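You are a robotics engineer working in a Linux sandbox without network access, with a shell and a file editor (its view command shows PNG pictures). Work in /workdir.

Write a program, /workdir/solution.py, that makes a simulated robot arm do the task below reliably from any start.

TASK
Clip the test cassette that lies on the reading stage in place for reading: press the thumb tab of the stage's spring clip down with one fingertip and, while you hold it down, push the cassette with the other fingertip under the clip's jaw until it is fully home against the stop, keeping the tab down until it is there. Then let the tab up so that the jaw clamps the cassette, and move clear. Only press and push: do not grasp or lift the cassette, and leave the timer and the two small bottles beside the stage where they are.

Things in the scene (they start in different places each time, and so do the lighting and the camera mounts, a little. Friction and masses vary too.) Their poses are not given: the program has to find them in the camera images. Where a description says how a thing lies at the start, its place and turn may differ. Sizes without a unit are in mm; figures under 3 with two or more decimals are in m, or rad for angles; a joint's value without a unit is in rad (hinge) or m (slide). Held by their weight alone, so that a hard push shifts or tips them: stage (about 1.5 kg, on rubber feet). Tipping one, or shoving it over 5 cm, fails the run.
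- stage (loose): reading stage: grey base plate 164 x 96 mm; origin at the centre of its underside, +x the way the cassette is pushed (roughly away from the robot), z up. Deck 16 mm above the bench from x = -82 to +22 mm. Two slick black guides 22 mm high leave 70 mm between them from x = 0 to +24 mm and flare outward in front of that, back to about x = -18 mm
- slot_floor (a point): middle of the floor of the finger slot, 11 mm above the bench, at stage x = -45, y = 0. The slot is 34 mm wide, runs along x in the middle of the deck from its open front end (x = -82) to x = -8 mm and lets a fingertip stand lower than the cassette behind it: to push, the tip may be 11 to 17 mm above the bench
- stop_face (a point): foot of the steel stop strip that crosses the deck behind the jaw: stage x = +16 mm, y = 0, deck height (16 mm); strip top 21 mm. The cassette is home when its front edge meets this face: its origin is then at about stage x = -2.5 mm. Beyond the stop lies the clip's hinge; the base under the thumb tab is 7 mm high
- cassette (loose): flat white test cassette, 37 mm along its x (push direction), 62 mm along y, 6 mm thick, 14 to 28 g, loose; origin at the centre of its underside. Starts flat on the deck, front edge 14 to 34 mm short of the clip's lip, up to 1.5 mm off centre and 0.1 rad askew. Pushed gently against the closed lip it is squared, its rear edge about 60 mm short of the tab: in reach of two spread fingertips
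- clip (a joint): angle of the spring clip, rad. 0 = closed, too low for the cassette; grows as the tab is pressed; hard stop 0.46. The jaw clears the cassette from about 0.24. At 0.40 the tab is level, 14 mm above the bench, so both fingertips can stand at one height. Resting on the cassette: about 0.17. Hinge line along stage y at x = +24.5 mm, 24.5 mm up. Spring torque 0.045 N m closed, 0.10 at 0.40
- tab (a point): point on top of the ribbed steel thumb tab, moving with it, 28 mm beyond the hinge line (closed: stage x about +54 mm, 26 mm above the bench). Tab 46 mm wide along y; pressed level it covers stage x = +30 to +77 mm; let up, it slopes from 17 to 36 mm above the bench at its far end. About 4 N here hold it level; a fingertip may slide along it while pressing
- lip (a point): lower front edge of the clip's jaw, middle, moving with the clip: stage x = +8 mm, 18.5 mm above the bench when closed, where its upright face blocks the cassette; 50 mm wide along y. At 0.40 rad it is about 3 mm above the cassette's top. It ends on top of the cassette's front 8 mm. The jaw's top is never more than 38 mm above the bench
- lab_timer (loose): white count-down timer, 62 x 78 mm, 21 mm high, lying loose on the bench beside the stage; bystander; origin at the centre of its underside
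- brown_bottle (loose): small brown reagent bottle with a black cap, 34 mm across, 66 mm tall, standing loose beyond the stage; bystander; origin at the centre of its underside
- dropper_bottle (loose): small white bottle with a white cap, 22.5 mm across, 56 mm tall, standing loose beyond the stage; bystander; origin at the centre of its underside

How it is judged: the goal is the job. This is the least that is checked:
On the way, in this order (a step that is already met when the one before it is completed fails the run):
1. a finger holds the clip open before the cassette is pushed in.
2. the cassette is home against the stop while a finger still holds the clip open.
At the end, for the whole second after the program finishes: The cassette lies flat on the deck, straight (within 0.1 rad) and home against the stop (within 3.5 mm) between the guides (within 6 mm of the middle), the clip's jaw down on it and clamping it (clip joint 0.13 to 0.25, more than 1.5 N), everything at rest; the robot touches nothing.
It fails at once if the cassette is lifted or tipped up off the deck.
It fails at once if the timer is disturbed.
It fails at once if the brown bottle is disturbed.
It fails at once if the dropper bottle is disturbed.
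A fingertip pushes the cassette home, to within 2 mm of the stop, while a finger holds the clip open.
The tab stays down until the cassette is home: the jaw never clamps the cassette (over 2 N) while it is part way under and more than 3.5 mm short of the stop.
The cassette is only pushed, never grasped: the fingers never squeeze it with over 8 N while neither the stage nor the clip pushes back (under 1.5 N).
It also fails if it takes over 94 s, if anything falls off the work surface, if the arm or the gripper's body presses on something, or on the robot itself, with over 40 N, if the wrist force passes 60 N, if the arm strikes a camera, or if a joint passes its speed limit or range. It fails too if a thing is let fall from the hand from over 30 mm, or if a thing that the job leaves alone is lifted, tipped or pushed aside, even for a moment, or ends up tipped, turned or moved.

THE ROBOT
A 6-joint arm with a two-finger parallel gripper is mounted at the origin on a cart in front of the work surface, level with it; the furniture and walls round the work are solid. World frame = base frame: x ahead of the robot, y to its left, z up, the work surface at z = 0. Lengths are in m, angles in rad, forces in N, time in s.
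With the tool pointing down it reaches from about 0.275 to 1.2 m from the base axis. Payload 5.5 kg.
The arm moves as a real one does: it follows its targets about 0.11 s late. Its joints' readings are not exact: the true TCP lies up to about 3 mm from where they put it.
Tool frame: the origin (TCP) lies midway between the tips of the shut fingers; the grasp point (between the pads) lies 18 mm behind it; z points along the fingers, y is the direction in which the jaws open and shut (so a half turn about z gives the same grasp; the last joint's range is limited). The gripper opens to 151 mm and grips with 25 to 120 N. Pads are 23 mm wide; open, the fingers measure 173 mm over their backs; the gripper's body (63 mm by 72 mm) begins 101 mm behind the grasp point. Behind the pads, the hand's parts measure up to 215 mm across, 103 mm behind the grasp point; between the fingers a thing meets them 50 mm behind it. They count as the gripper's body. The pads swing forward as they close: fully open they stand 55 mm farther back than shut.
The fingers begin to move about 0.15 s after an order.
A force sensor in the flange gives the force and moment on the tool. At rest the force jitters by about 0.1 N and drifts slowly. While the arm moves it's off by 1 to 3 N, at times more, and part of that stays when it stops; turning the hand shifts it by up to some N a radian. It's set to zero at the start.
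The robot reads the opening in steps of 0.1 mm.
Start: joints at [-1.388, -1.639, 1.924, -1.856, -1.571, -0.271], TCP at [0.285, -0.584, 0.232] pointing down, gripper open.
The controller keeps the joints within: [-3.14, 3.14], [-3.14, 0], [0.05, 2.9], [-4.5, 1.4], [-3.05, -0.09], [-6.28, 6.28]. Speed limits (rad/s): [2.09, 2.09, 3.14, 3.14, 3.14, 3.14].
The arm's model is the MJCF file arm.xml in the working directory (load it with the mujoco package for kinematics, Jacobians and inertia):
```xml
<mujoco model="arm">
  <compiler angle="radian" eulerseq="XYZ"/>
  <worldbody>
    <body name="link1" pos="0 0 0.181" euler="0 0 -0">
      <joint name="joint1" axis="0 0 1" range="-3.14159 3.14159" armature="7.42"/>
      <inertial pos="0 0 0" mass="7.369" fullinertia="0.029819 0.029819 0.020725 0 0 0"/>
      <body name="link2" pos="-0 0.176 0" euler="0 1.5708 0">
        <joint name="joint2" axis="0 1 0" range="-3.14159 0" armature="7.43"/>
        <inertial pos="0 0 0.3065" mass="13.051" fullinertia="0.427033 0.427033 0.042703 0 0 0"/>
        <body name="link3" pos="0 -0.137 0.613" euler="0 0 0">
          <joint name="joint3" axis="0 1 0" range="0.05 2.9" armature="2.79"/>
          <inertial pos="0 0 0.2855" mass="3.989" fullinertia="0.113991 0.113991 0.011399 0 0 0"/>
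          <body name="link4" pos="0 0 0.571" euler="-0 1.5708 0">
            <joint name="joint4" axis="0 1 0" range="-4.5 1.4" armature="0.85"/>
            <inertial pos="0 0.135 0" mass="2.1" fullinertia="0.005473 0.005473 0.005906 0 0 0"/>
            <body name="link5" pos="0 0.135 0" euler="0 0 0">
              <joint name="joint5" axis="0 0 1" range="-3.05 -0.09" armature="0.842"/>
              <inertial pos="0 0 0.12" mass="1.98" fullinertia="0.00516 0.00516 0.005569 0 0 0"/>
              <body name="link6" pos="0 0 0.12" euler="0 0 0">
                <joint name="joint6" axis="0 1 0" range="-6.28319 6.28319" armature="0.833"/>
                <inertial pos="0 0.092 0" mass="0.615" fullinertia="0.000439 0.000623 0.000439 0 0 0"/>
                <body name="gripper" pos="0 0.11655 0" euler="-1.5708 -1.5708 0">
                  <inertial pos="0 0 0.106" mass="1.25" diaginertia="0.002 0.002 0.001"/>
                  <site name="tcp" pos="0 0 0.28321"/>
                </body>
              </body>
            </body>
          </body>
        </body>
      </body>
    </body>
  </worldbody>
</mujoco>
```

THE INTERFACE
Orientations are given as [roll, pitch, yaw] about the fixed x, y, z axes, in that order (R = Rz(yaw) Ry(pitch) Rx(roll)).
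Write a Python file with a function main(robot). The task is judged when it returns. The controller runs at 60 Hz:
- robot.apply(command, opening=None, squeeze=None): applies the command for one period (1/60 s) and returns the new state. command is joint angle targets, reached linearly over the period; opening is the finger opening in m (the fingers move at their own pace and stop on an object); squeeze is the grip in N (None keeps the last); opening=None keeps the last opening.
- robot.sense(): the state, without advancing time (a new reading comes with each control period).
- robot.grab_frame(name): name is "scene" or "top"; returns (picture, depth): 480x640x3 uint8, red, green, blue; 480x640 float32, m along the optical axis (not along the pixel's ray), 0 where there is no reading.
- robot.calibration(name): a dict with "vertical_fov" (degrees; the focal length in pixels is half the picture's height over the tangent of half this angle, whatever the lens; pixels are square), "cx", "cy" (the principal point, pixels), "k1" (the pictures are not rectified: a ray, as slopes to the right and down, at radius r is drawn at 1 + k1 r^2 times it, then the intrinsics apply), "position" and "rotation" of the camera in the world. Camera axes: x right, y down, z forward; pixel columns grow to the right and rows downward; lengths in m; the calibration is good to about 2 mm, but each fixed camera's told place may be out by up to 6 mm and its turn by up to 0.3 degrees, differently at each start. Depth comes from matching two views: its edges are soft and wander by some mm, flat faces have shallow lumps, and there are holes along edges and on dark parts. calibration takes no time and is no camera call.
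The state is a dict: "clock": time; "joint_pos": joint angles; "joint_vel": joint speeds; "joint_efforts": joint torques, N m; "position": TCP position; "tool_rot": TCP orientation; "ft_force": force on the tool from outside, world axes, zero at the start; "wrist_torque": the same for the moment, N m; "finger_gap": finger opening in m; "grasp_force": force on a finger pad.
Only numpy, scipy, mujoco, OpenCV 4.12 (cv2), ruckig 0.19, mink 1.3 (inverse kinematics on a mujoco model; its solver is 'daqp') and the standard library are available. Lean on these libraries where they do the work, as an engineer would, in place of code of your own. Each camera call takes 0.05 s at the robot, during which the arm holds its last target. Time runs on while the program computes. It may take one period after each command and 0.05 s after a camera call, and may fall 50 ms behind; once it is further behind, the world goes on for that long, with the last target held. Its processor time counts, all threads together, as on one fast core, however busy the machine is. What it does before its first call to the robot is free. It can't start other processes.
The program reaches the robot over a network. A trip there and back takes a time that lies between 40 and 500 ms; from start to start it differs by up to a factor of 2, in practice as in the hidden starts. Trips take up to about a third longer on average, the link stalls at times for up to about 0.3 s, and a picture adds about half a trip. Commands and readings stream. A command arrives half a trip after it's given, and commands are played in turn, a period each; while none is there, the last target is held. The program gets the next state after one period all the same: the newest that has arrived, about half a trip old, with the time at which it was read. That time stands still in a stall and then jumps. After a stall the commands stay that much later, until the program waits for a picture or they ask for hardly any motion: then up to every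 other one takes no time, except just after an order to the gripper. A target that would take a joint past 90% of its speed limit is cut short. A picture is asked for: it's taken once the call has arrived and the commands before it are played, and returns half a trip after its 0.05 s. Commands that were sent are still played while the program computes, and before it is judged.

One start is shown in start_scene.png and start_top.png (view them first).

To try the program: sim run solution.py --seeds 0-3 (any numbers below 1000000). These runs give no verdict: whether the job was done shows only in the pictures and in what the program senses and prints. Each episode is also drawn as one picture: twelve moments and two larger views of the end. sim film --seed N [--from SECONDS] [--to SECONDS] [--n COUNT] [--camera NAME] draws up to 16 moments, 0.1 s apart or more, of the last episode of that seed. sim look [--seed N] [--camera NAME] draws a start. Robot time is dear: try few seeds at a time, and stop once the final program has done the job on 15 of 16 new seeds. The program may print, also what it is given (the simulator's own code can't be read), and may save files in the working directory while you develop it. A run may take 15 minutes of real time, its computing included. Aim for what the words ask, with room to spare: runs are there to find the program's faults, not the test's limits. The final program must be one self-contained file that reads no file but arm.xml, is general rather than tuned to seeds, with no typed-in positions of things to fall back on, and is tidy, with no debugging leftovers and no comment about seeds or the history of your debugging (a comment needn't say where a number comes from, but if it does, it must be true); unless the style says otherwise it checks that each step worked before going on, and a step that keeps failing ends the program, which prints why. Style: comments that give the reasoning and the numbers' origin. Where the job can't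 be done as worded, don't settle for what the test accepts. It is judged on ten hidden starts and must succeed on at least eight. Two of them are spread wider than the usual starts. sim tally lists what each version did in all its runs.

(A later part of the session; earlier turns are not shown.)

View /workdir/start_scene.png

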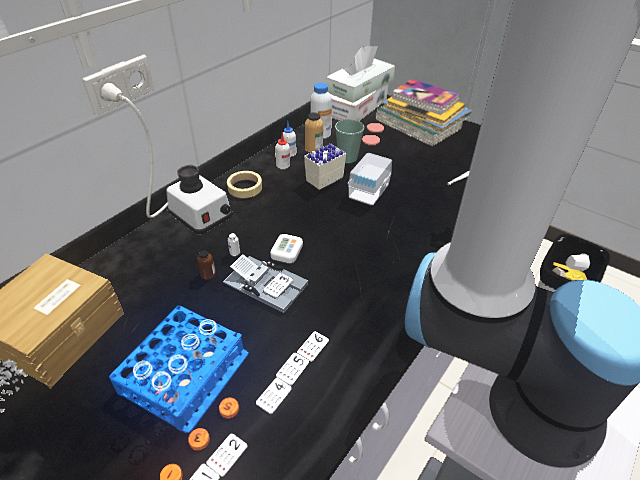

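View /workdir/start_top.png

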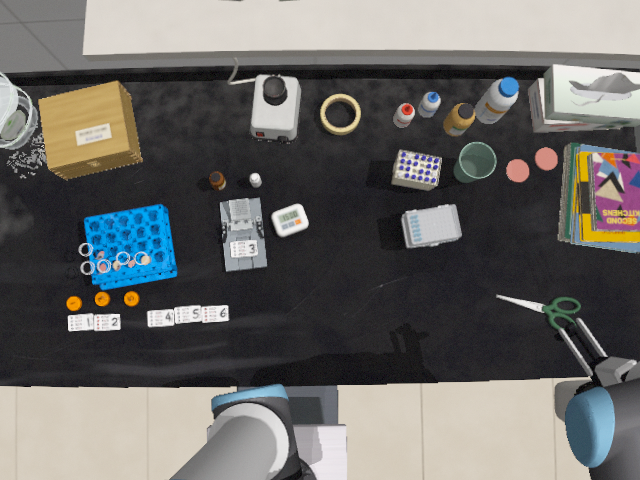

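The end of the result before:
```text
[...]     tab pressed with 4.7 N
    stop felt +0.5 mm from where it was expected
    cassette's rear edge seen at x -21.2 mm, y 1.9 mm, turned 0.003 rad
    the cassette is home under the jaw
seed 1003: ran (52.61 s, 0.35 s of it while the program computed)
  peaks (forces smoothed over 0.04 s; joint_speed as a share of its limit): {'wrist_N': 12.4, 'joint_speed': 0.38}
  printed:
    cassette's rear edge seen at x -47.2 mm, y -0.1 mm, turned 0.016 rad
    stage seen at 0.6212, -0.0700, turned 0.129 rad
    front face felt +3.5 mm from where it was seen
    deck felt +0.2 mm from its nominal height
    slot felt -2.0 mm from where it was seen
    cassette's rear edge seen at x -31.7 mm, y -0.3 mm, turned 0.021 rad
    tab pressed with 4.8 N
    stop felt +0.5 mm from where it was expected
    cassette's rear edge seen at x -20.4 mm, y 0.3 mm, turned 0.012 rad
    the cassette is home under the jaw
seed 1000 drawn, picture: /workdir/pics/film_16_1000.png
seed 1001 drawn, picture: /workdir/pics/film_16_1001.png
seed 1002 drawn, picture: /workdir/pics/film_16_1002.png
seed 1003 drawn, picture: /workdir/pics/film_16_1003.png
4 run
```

```bash
cd /workdir; sim film --seed 1001 --from 38 --to 50 --n 6 --camera scene; sim tally
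```

View /workdir/pics/film_16_1001.png

```text
picture: /workdir/pics/part_0_1001.png
version 1, cap.py: 3 runs, on seeds 0-2; peak wrist force 0 N, highest fall 0 mm, largest shift of a thing to be left alone 0 mm
version 2, e1.py: 1 runs, on seeds 1; peak wrist force 37 N, highest fall 0 mm, largest shift of a thing to be left alone 0 mm
version 3, dev.py: 1 runs, on seeds 0; peak wrist force 13 N, highest fall 0 mm, largest shift of a thing to be left alone 0 mm
version 4, dev.py: 4 runs, on seeds 12,20,25,32; peak wrist force 15 N, highest fall 0 mm, largest shift of a thing to be left alone 0 mm
version 5, e2.py: 1 runs, on seeds 1; peak wrist force 14 N, highest fall 0 mm, largest shift of a thing to be left alone 0 mm
version 6, dev.py: 2 runs, on seeds 0,32; peak wrist force 15 N, highest fall 0 mm, largest shift of a thing to be left alone 0 mm
version 7, solution.py as it stands: 4 runs, on seeds 1000-1003; peak wrist force 14 N, highest fall 0 mm, largest shift of a thing to be left alone 0 mm
```

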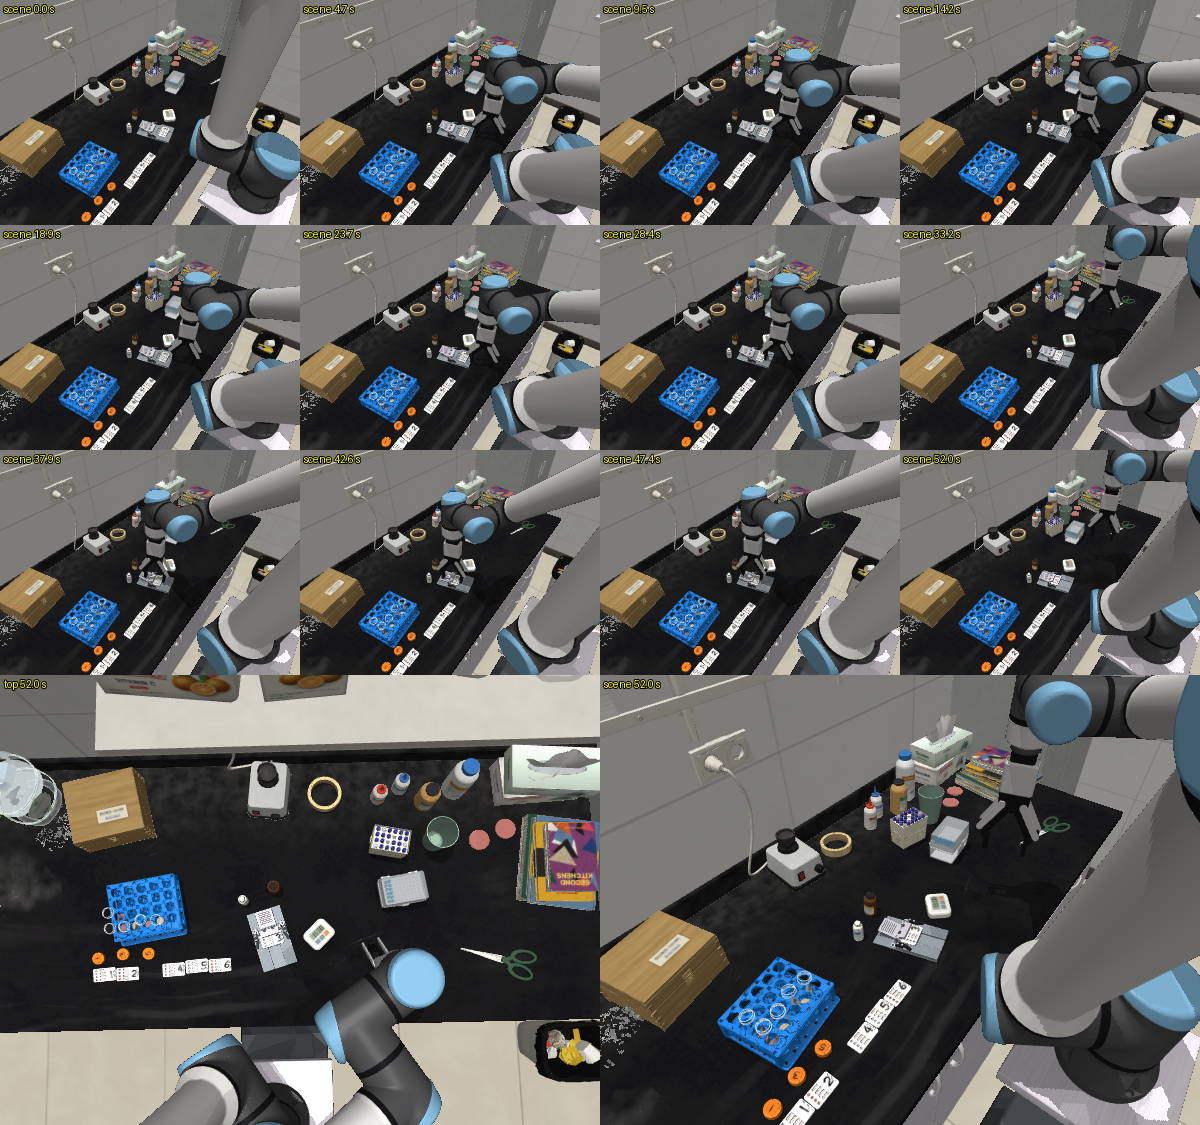

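```bash
cd /workdir; python3 - <<'E'
import cv2,numpy as np
im=cv2.imread('pics/part_0_1001.png'); print(im.shape)
cv2.imwrite('pics/a.png',cv2.resize(im,None,fx=1.6,fy=1.6,interpolation=cv2.INTER_CUBIC))
E
```

View /workdir/pics/a.png

```bash
cd /workdir; sim run solution.py --seeds 1004-1009
```

```text
(600, 1200, 3)
```

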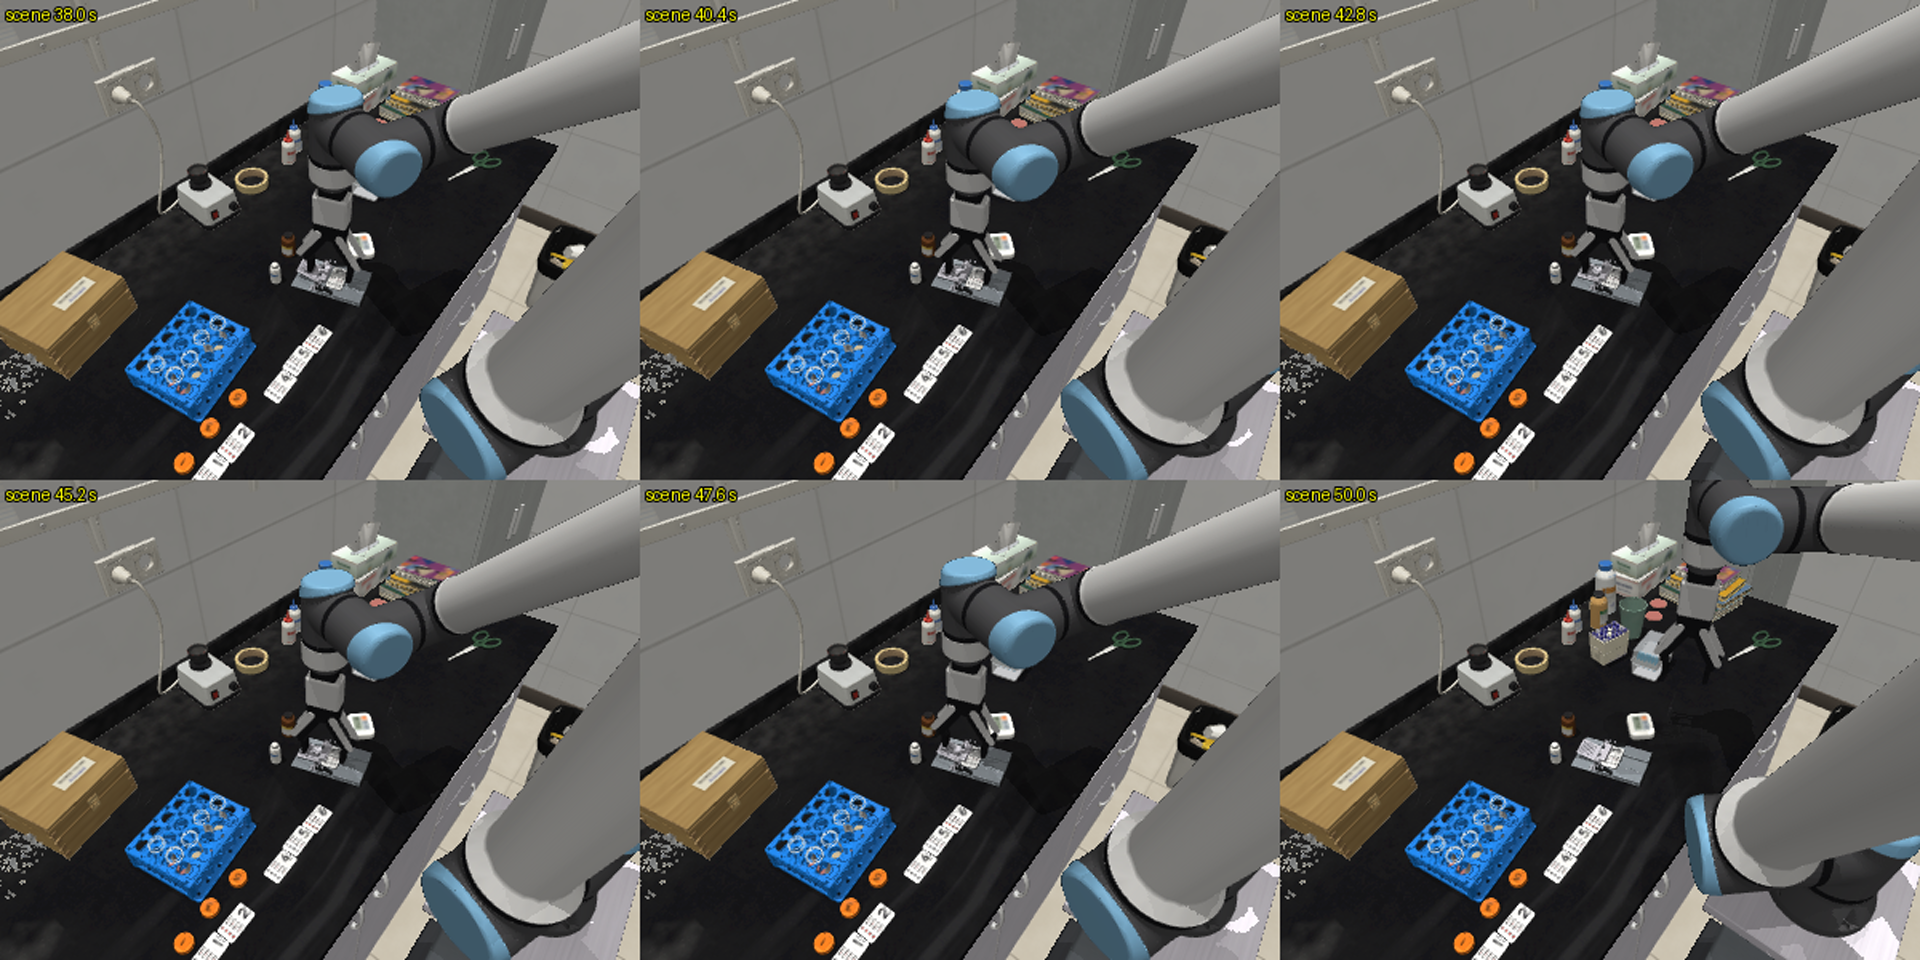

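```text
seed 1004: ran (58.09 s, 0.36 s of it while the program computed)
  peaks (forces smoothed over 0.04 s; joint_speed as a share of its limit): {'wrist_N': 12.72, 'joint_speed': 0.33}
  printed:
    cassette's rear edge seen at x -50.1 mm, y 0.6 mm, turned 0.008 rad
    stage seen at 0.4313, -0.1942, turned -0.101 rad
    front face felt -0.6 mm from where it was seen
    deck felt +0.0 mm from its nominal height
    slot felt -1.7 mm from where it was seen
    cassette's rear edge seen at x -31.6 mm, y 0.3 mm, turned 0.006 rad
    tab pressed with 5.0 N
    stop felt +0.8 mm from where it was expected
    cassette's rear edge seen at x -20.3 mm, y 0.2 mm, turned 0.001 rad
    the cassette is home under the jaw
seed 1005: ran (52.63 s, 0.33 s of it while the program computed)
  peaks (forces smoothed over 0.04 s; joint_speed as a share of its limit): {'wrist_N': 12.68, 'joint_speed': 0.37}
  printed:
    cassette's rear edge seen at x -45.6 mm, y 0.9 mm, turned 0.003 rad
    stage seen at 0.6040, -0.0798, turned 0.111 rad
    front face felt +2.7 mm from where it was seen
    deck felt +0.2 mm from its nominal height
    slot felt +1.2 mm from where it was seen
    cassette's rear edge seen at x -31.6 mm, y 1.0 mm, turned 0.018 rad
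    tab pressed with 6.0 N
    stop felt +0.5 mm from where it was expected
    cassette's rear edge seen at x -20.4 mm, y 1.5 mm, turned 0.006 rad
    the cassette is home under the jaw
seed 1006: ran (59.05 s, 0.31 s of it while the program computed)
  peaks (forces smoothed over 0.04 s; joint_speed as a share of its limit): {'wrist_N': 13.1, 'joint_speed': 0.46}
  printed:
    cassette's rear edge seen at x -46.5 mm, y -0.4 mm, turned -0.027 rad
    stage seen at 0.5494, -0.0118, turned -0.206 rad
    front face felt +5.0 mm from where it was seen
    deck felt +0.3 mm from its nominal height
    slot felt -4.6 mm from where it was seen
    cassette's rear edge seen at x -31.7 mm, y -0.3 mm, turned 0.018 rad
    tab pressed with 5.6 N
    stop felt +0.2 mm from where it was expected
    cassette's rear edge seen at x -20.3 mm, y -0.0 mm, turned 0.008 rad
    the cassette is home under the jaw
seed 1007: ran (50.14 s, 0.3 s of it while the program computed)
  peaks (forces smoothed over 0.04 s; joint_speed as a share of its limit): {'wrist_N': 13.12, 'joint_speed': 0.43}
  printed:
    cassette's rear edge seen at x -50.0 mm, y 1.5 mm, turned -0.053 rad
    stage seen at 0.5943, -0.0733, turned -0.242 rad
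    front face felt -0.3 mm from where it was seen
    deck felt +0.3 mm from its nominal height
    slot felt -2.2 mm from where it was seen
    cassette's rear edge seen at x -31.1 mm, y 1.5 mm, turned 0.019 rad
    tab pressed with 5.4 N
    stop felt +0.2 mm from where it was expected
    cassette's rear edge seen at x -19.9 mm, y 1.8 mm, turned 0.012 rad
    the cassette is home under the jaw
seed 1008: ran (49.77 s, 0.29 s of it while the program computed)
  peaks (forces smoothed over 0.04 s; joint_speed as a share of its limit): {'wrist_N': 13.65, 'joint_speed': 0.4}
  printed:
    cassette's rear edge seen at x -43.0 mm, y 2.6 mm, turned -0.093 rad
    stage seen at 0.5086, -0.0237, turned 0.388 rad
    front face felt -0.2 mm from where it was seen
    deck felt +0.1 mm from its nominal height
    slot felt -0.9 mm from where it was seen
    cassette's rear edge seen at x -32.3 mm, y 2.5 mm, turned 0.018 rad
    tab pressed with 5.8 N
    stop felt +0.8 mm from where it was expected
    cassette's rear edge seen at x -21.0 mm, y 2.8 mm, turned 0.007 rad
    the cassette is home under the jaw
seed 1009: ran (57.67 s, 0.24 s of it while the program computed)
  peaks (forces smoothed over 0.04 s; joint_speed as a share of its limit): {'wrist_N': 13.63, 'joint_speed': 0.44}
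  printed:
    cassette's rear edge seen at x -46.0 mm, y -0.1 mm, turned 0.013 rad
    stage seen at 0.4846, -0.0307, turned -0.172 rad
    front face felt +1.5 mm from where it was seen
    deck felt +0.1 mm from its nominal height
    slot felt -1.2 mm from where it was seen
    cassette's rear edge seen at x -32.0 mm, y -0.3 mm, turned 0.024 rad
    tab pressed with 5.8 N
    stop felt +0.5 mm from where it was expected
    cassette's rear edge seen at x -20.3 mm, y -0.2 mm, turned 0.006 rad
    the cassette is home under the jaw
seed 1004 drawn, picture: /workdir/pics/film_22_1004.png
seed 1005 drawn, picture: /workdir/pics/film_22_1005.png
seed 1006 drawn, picture: /workdir/pics/film_22_1006.png
seed 1007 drawn, picture: /workdir/pics/film_22_1007.png
seed 1008 drawn, picture: /workdir/pics/film_22_1008.png
seed 1009 drawn, picture: /workdir/pics/film_22_1009.png
6 run
```

```bash
cd /workdir; (for s in 1004 1001 $(seq 2000 2199); do echo $s $(sim look --seed $s --camera top); done) > looks.txt; cat > dist.py <<'E'
import cv2,numpy as np
out=[]
for l in open('looks.txt'):
    w=l.split()
    if not w[-1].endswith('png'): print(l); break
    im=cv2.imread(w[-1]); hsv=cv2.cvtColor(im,cv2.COLOR_BGR2HSV)
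    blue=((hsv[...,0]>92)&(hsv[...,0]<112)&(hsv[...,1]>170)&(hsv[...,2]>90)); blue[:,230:]=0; blue[330:]=0
    r=np.argwhere(blue).mean(0)
    m=((hsv[...,2]>95)&(hsv[...,1]<70)).astype(np.uint8); m=cv2.morphologyEx(m,cv2.MORPH_OPEN,np.ones((3,3),np.uint8))
    best=None
    for c in cv2.findContours(m,cv2.RETR_EXTERNAL,cv2.CHAIN_APPROX_SIMPLE)[0]:
        (u,v),(a,b),ang=cv2.minAreaRect(c)
        if a>b: a,b,ang=b,a,ang-90
        e=abs(a-42)+abs(b-71)
        if 150<u<460 and 110<v<380 and e<10 and(best is None or e<best[0]): best=(e,u-r[1],v-r[0],-np.radians((ang+90)%180-90))
    if best: out.append((int(w[0]),*best[1:]))
o=np.array(out); x=0.4313-(o[:,2]-o[0,2])*.00232; y=-.1942-(o[:,1]-o[0,1])*.00232; yaw=o[:,3]
R=np.hypot(x-.152*np.cos(yaw)+.02*np.sin(yaw),y-.152*np.sin(yaw)-.02*np.cos(yaw))
print(len(o),'check',x[1],y[1],yaw[:2]); 
for n,a in(('x',x),('y',y),('yaw',yaw),('R',R)): print(n,np.percentile(a,[0,2,10,50,90,98,100]).round(3), o[np.argsort(a)[[0,1,-2,-1]],0])
for k in np.argsort(R)[:5]: print(o[k,0],x[k].round(3),y[k].round(3),yaw[k].round(2),R[k].round(3))
E
python3 dist.py
```

```text
201 check 0.5015080982273339 -0.0073567087339002635 [-0.11065721  0.30805264]
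x [0.431 0.473 0.49  0.562 0.636 0.653 0.667] [1004. 2170. 2072. 2120.]
y [-0.194 -0.15  -0.112 -0.031  0.069  0.111  0.153] [1004. 2085. 2193. 2055.]
yaw [-0.418 -0.396 -0.337  0.     0.322  0.395  0.418] [2121. 2068. 2048. 2032.]
R [0.323 0.335 0.358 0.426 0.494 0.517 0.556] [2026. 2082. 2003. 2048.]
2026.0 0.476 0.011 -0.13 0.323
2082.0 0.482 0.007 -0.18 0.329
2187.0 0.472 -0.101 -0.38 0.329
2092.0 0.478 -0.091 -0.28 0.334
2180.0 0.478 -0.048 0.04 0.335
```

```bash
cd /workdir; sim run solution.py --seeds 1010,1011,1012,1013,2026,2055; sim tally | tail -1; python3 - <<'E'
import cv2,numpy as np,glob
seeds=list(range(1000,1014))+[2026,2055]; ims=[]
for s in seeds:
    im=cv2.imread(sorted(glob.glob(f'pics/film_*_{s}.png'))[-1])[675:,:600]
    hsv=cv2.cvtColor(im,cv2.COLOR_BGR2HSV); m=((hsv[...,2]>70)&(hsv[...,1]<70)).astype(np.uint8); m=cv2.morphologyEx(m,cv2.MORPH_OPEN,np.ones((3,3),np.uint8)); best=(99,280,240)
    for c in cv2.findContours(m,cv2.RETR_EXTERNAL,cv2.CHAIN_APPROX_SIMPLE)[0]:
        (u,v),(a,b),_=cv2.minAreaRect(c); e=abs(min(a,b)-39)+abs(max(a,b)-66)
        if 150<u<400 and 130<v<350 and e<best[0]: best=(e,int(u),int(v))
    _,u,v=best
    ims.append(cv2.putText(cv2.resize(im[v-65:v+45,u-45:u+75],None,fx=3.8,fy=3.4,interpolation=cv2.INTER_CUBIC),str(s),(5,20),0,.7,(0,255,255)))
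cv2.imwrite('pics/a.png',np.vstack([np.hstack(ims[i:i+4]) for i in range(0,16,4)]))
E
```

View /workdir/pics/a.png

```text
seed 1010: ran (51.49 s, 0.32 s of it while the program computed)
  peaks (forces smoothed over 0.04 s; joint_speed as a share of its limit): {'wrist_N': 13.29, 'joint_speed': 0.38}
  printed:
    cassette's rear edge seen at x -45.1 mm, y -0.3 mm, turned 0.023 rad
    stage seen at 0.4785, -0.1175, turned 0.383 rad
    front face felt +0.6 mm from where it was seen
    deck felt +0.0 mm from its nominal height
    slot felt -2.8 mm from where it was seen
    cassette's rear edge seen at x -31.5 mm, y -0.4 mm, turned 0.015 rad
    tab pressed with 5.0 N
    stop felt +0.8 mm from where it was expected
    cassette's rear edge seen at x -20.1 mm, y -0.0 mm, turned 0.008 rad
    the cassette is home under the jaw
seed 1011: ran (48.73 s, 0.32 s of it while the program computed)
  peaks (forces smoothed over 0.04 s; joint_speed as a share of its limit): {'wrist_N': 12.43, 'joint_speed': 0.46}
  printed:
    cassette's rear edge seen at x -59.5 mm, y -2.8 mm, turned 0.093 rad
    stage seen at 0.5802, -0.0499, turned -0.338 rad
    front face felt -1.6 mm from where it was seen
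    deck felt +0.3 mm from its nominal height
    slot felt -3.4 mm from where it was seen
    cassette's rear edge seen at x -30.9 mm, y -2.9 mm, turned 0.015 rad
    tab pressed with 4.5 N
    stop felt +0.1 mm from where it was expected
    cassette's rear edge seen at x -19.9 mm, y -3.8 mm, turned -0.001 rad
    the cassette is home under the jaw
seed 1012: ran (51.68 s, 0.29 s of it while the program computed)
  peaks (forces smoothed over 0.04 s; joint_speed as a share of its limit): {'wrist_N': 12.99, 'joint_speed': 0.4}
  printed:
    cassette's rear edge seen at x -52.6 mm, y 1.5 mm, turned -0.065 rad
    stage seen at 0.5184, -0.0081, turned 0.286 rad
    front face felt +1.7 mm from where it was seen
    deck felt +0.1 mm from its nominal height
    slot felt -3.9 mm from where it was seen
    cassette's rear edge seen at x -32.1 mm, y 1.5 mm, turned 0.015 rad
    tab pressed with 5.8 N
    stop felt +0.6 mm from where it was expected
    cassette's rear edge seen at x -20.6 mm, y 1.7 mm, turned 0.012 rad
    the cassette is home under the jaw
seed 1013: ran (55.65 s, 0.31 s of it while the program computed)
  peaks (forces smoothed over 0.04 s; joint_speed as a share of its limit): {'wrist_N': 13.21, 'joint_speed': 0.45}
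  printed:
    cassette's rear edge seen at x -48.3 mm, y -1.1 mm, turned 0.008 rad
    stage seen at 0.5112, -0.0096, turned -0.044 rad
    front face felt +2.9 mm from where it was seen
    deck felt +0.2 mm from its nominal height
    slot felt -2.8 mm from where it was seen
    cassette's rear edge seen at x -31.9 mm, y -2.2 mm, turned 0.018 rad
    tab pressed with 5.7 N
    stop felt +0.4 mm from where it was expected
    cassette's rear edge seen at x -20.7 mm, y -1.7 mm, turned 0.009 rad
    the cassette is home under the jaw
seed 2026: ran (50.82 s, 0.27 s of it while the program computed)
  peaks (forces smoothed over 0.04 s; joint_speed as a share of its limit): {'wrist_N': 13.28, 'joint_speed': 0.49}
  printed:
    cassette's rear edge seen at x -55.6 mm, y 1.9 mm, turned -0.064 rad
    stage seen at 0.4708, 0.0110, turned -0.102 rad
    front face felt -0.9 mm from where it was seen
    deck felt +0.2 mm from its nominal height
    slot felt -0.7 mm from where it was seen
    cassette's rear edge seen at x -32.4 mm, y 2.1 mm, turned 0.012 rad
    tab pressed with 6.1 N
    stop felt +0.5 mm from where it was expected
    cassette's rear edge seen at x -20.8 mm, y 2.2 mm, turned 0.006 rad
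    the cassette is home under the jaw
seed 2055: ran (55.53 s, 0.26 s of it while the program computed)
  peaks (forces smoothed over 0.04 s; joint_speed as a share of its limit): {'wrist_N': 12.87, 'joint_speed': 0.48}
  printed:
    cassette's rear edge seen at x -47.7 mm, y -0.2 mm, turned -0.019 rad
    stage seen at 0.5881, 0.1591, turned 0.244 rad
    front face felt -0.2 mm from where it was seen
    deck felt +0.3 mm from its nominal height
    slot felt -2.9 mm from where it was seen
    cassette's rear edge seen at x -32.1 mm, y -0.1 mm, turned 0.013 rad
    tab pressed with 6.2 N
    stop felt +0.4 mm from where it was expected
    cassette's rear edge seen at x -20.9 mm, y -0.2 mm, turned 0.004 rad
    the cassette is home under the jaw
seed 1010 drawn, picture: /workdir/pics/film_28_1010.png
seed 1011 drawn, picture: /workdir/pics/film_28_1011.png
seed 1012 drawn, picture: /workdir/pics/film_28_1012.png
seed 1013 drawn, picture: /workdir/pics/film_28_1013.png
seed 2026 drawn, picture: /workdir/pics/film_28_2026.png
seed 2055 drawn, picture: /workdir/pics/film_28_2055.png
6 run
version 7, solution.py as it stands: 16 runs, on seeds 1000-1013,2026,2055; peak wrist force 14 N, highest fall 0 mm, largest shift of a thing to be left alone 0 mm
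```

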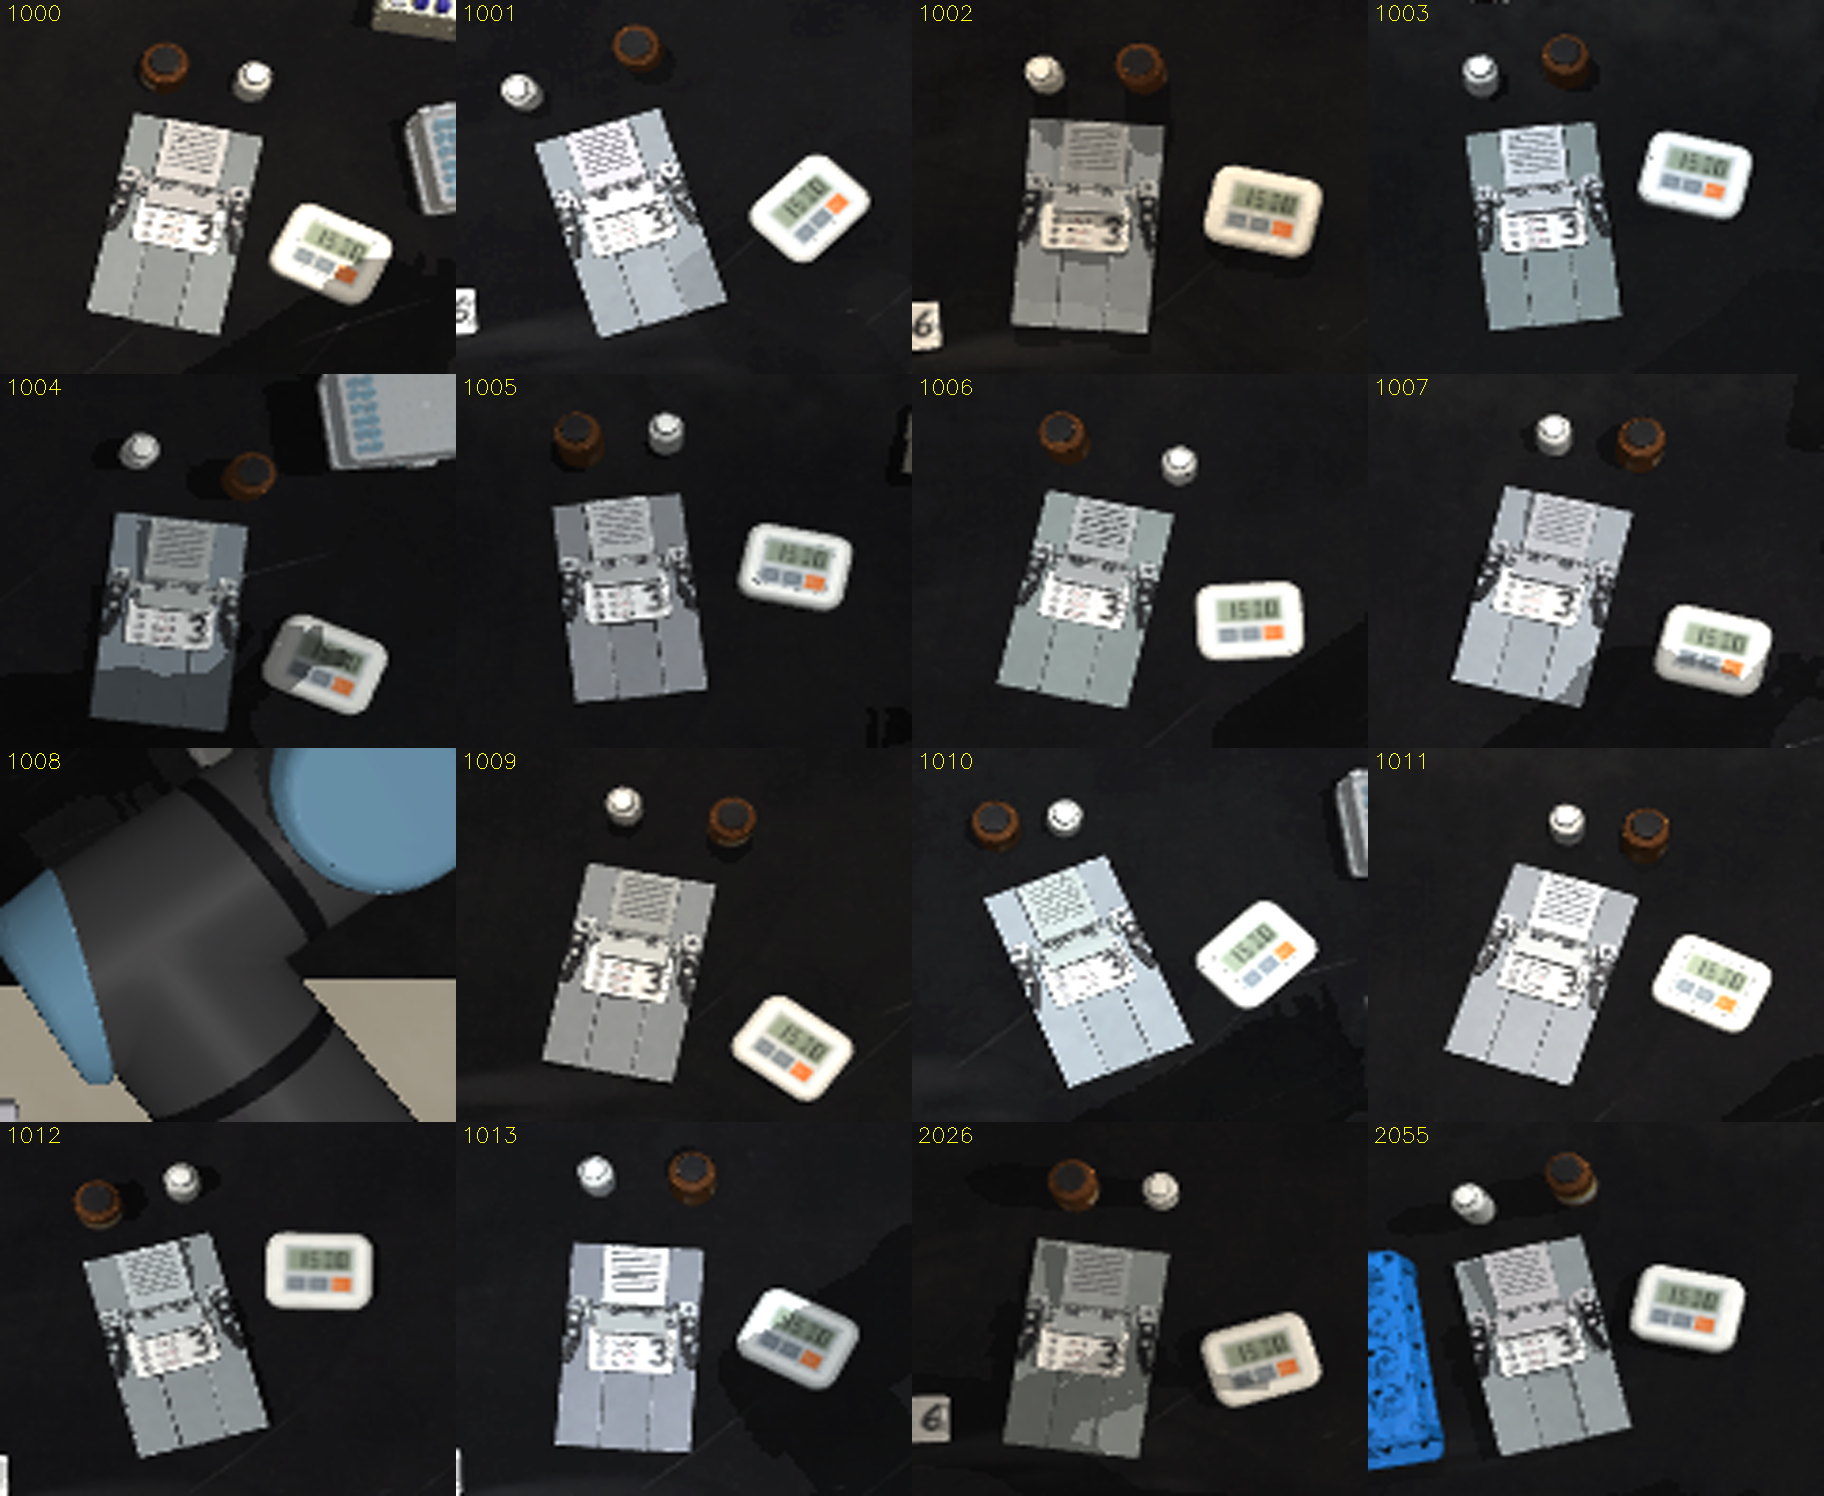

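```bash
cd /workdir; python3 -c "
import cv2
im=cv2.imread('pics/film_22_1008.png')[675:,:600]
cv2.imwrite('pics/a.png',cv2.resize(im[170:320,210:370],None,fx=4,fy=4,interpolation=cv2.INTER_CUBIC))"; mkdir -p dev; mv cap.py v.py v2.py vis.py t?.py mot.py e1*.py e2*.py pl*.py wrap.py dev.py dist.py looks.txt data dev/; rm -rf __pycache__; ls; sim tally | tail -1
```

View /workdir/pics/a.png

```text
arm.xml
dev
pics
solution.py
start_scene.png
start_top.png
version 7, solution.py as it stands: 16 runs, on seeds 1000-1013,2026,2055; peak wrist force 14 N, highest fall 0 mm, largest shift of a thing to be left alone 0 mm
```

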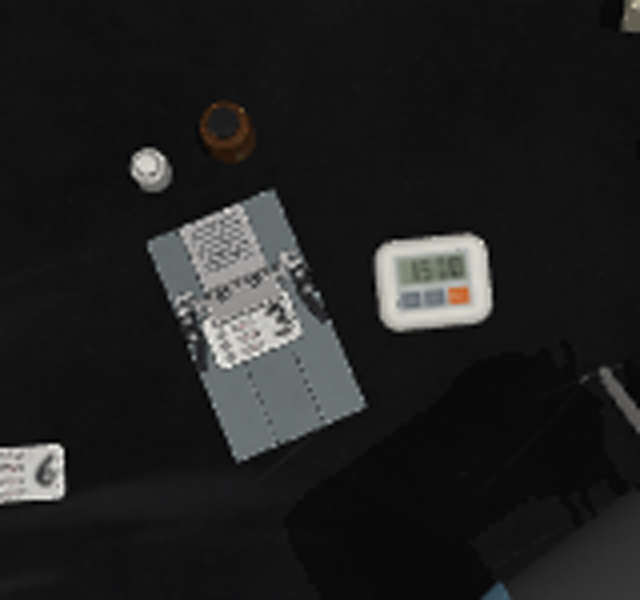

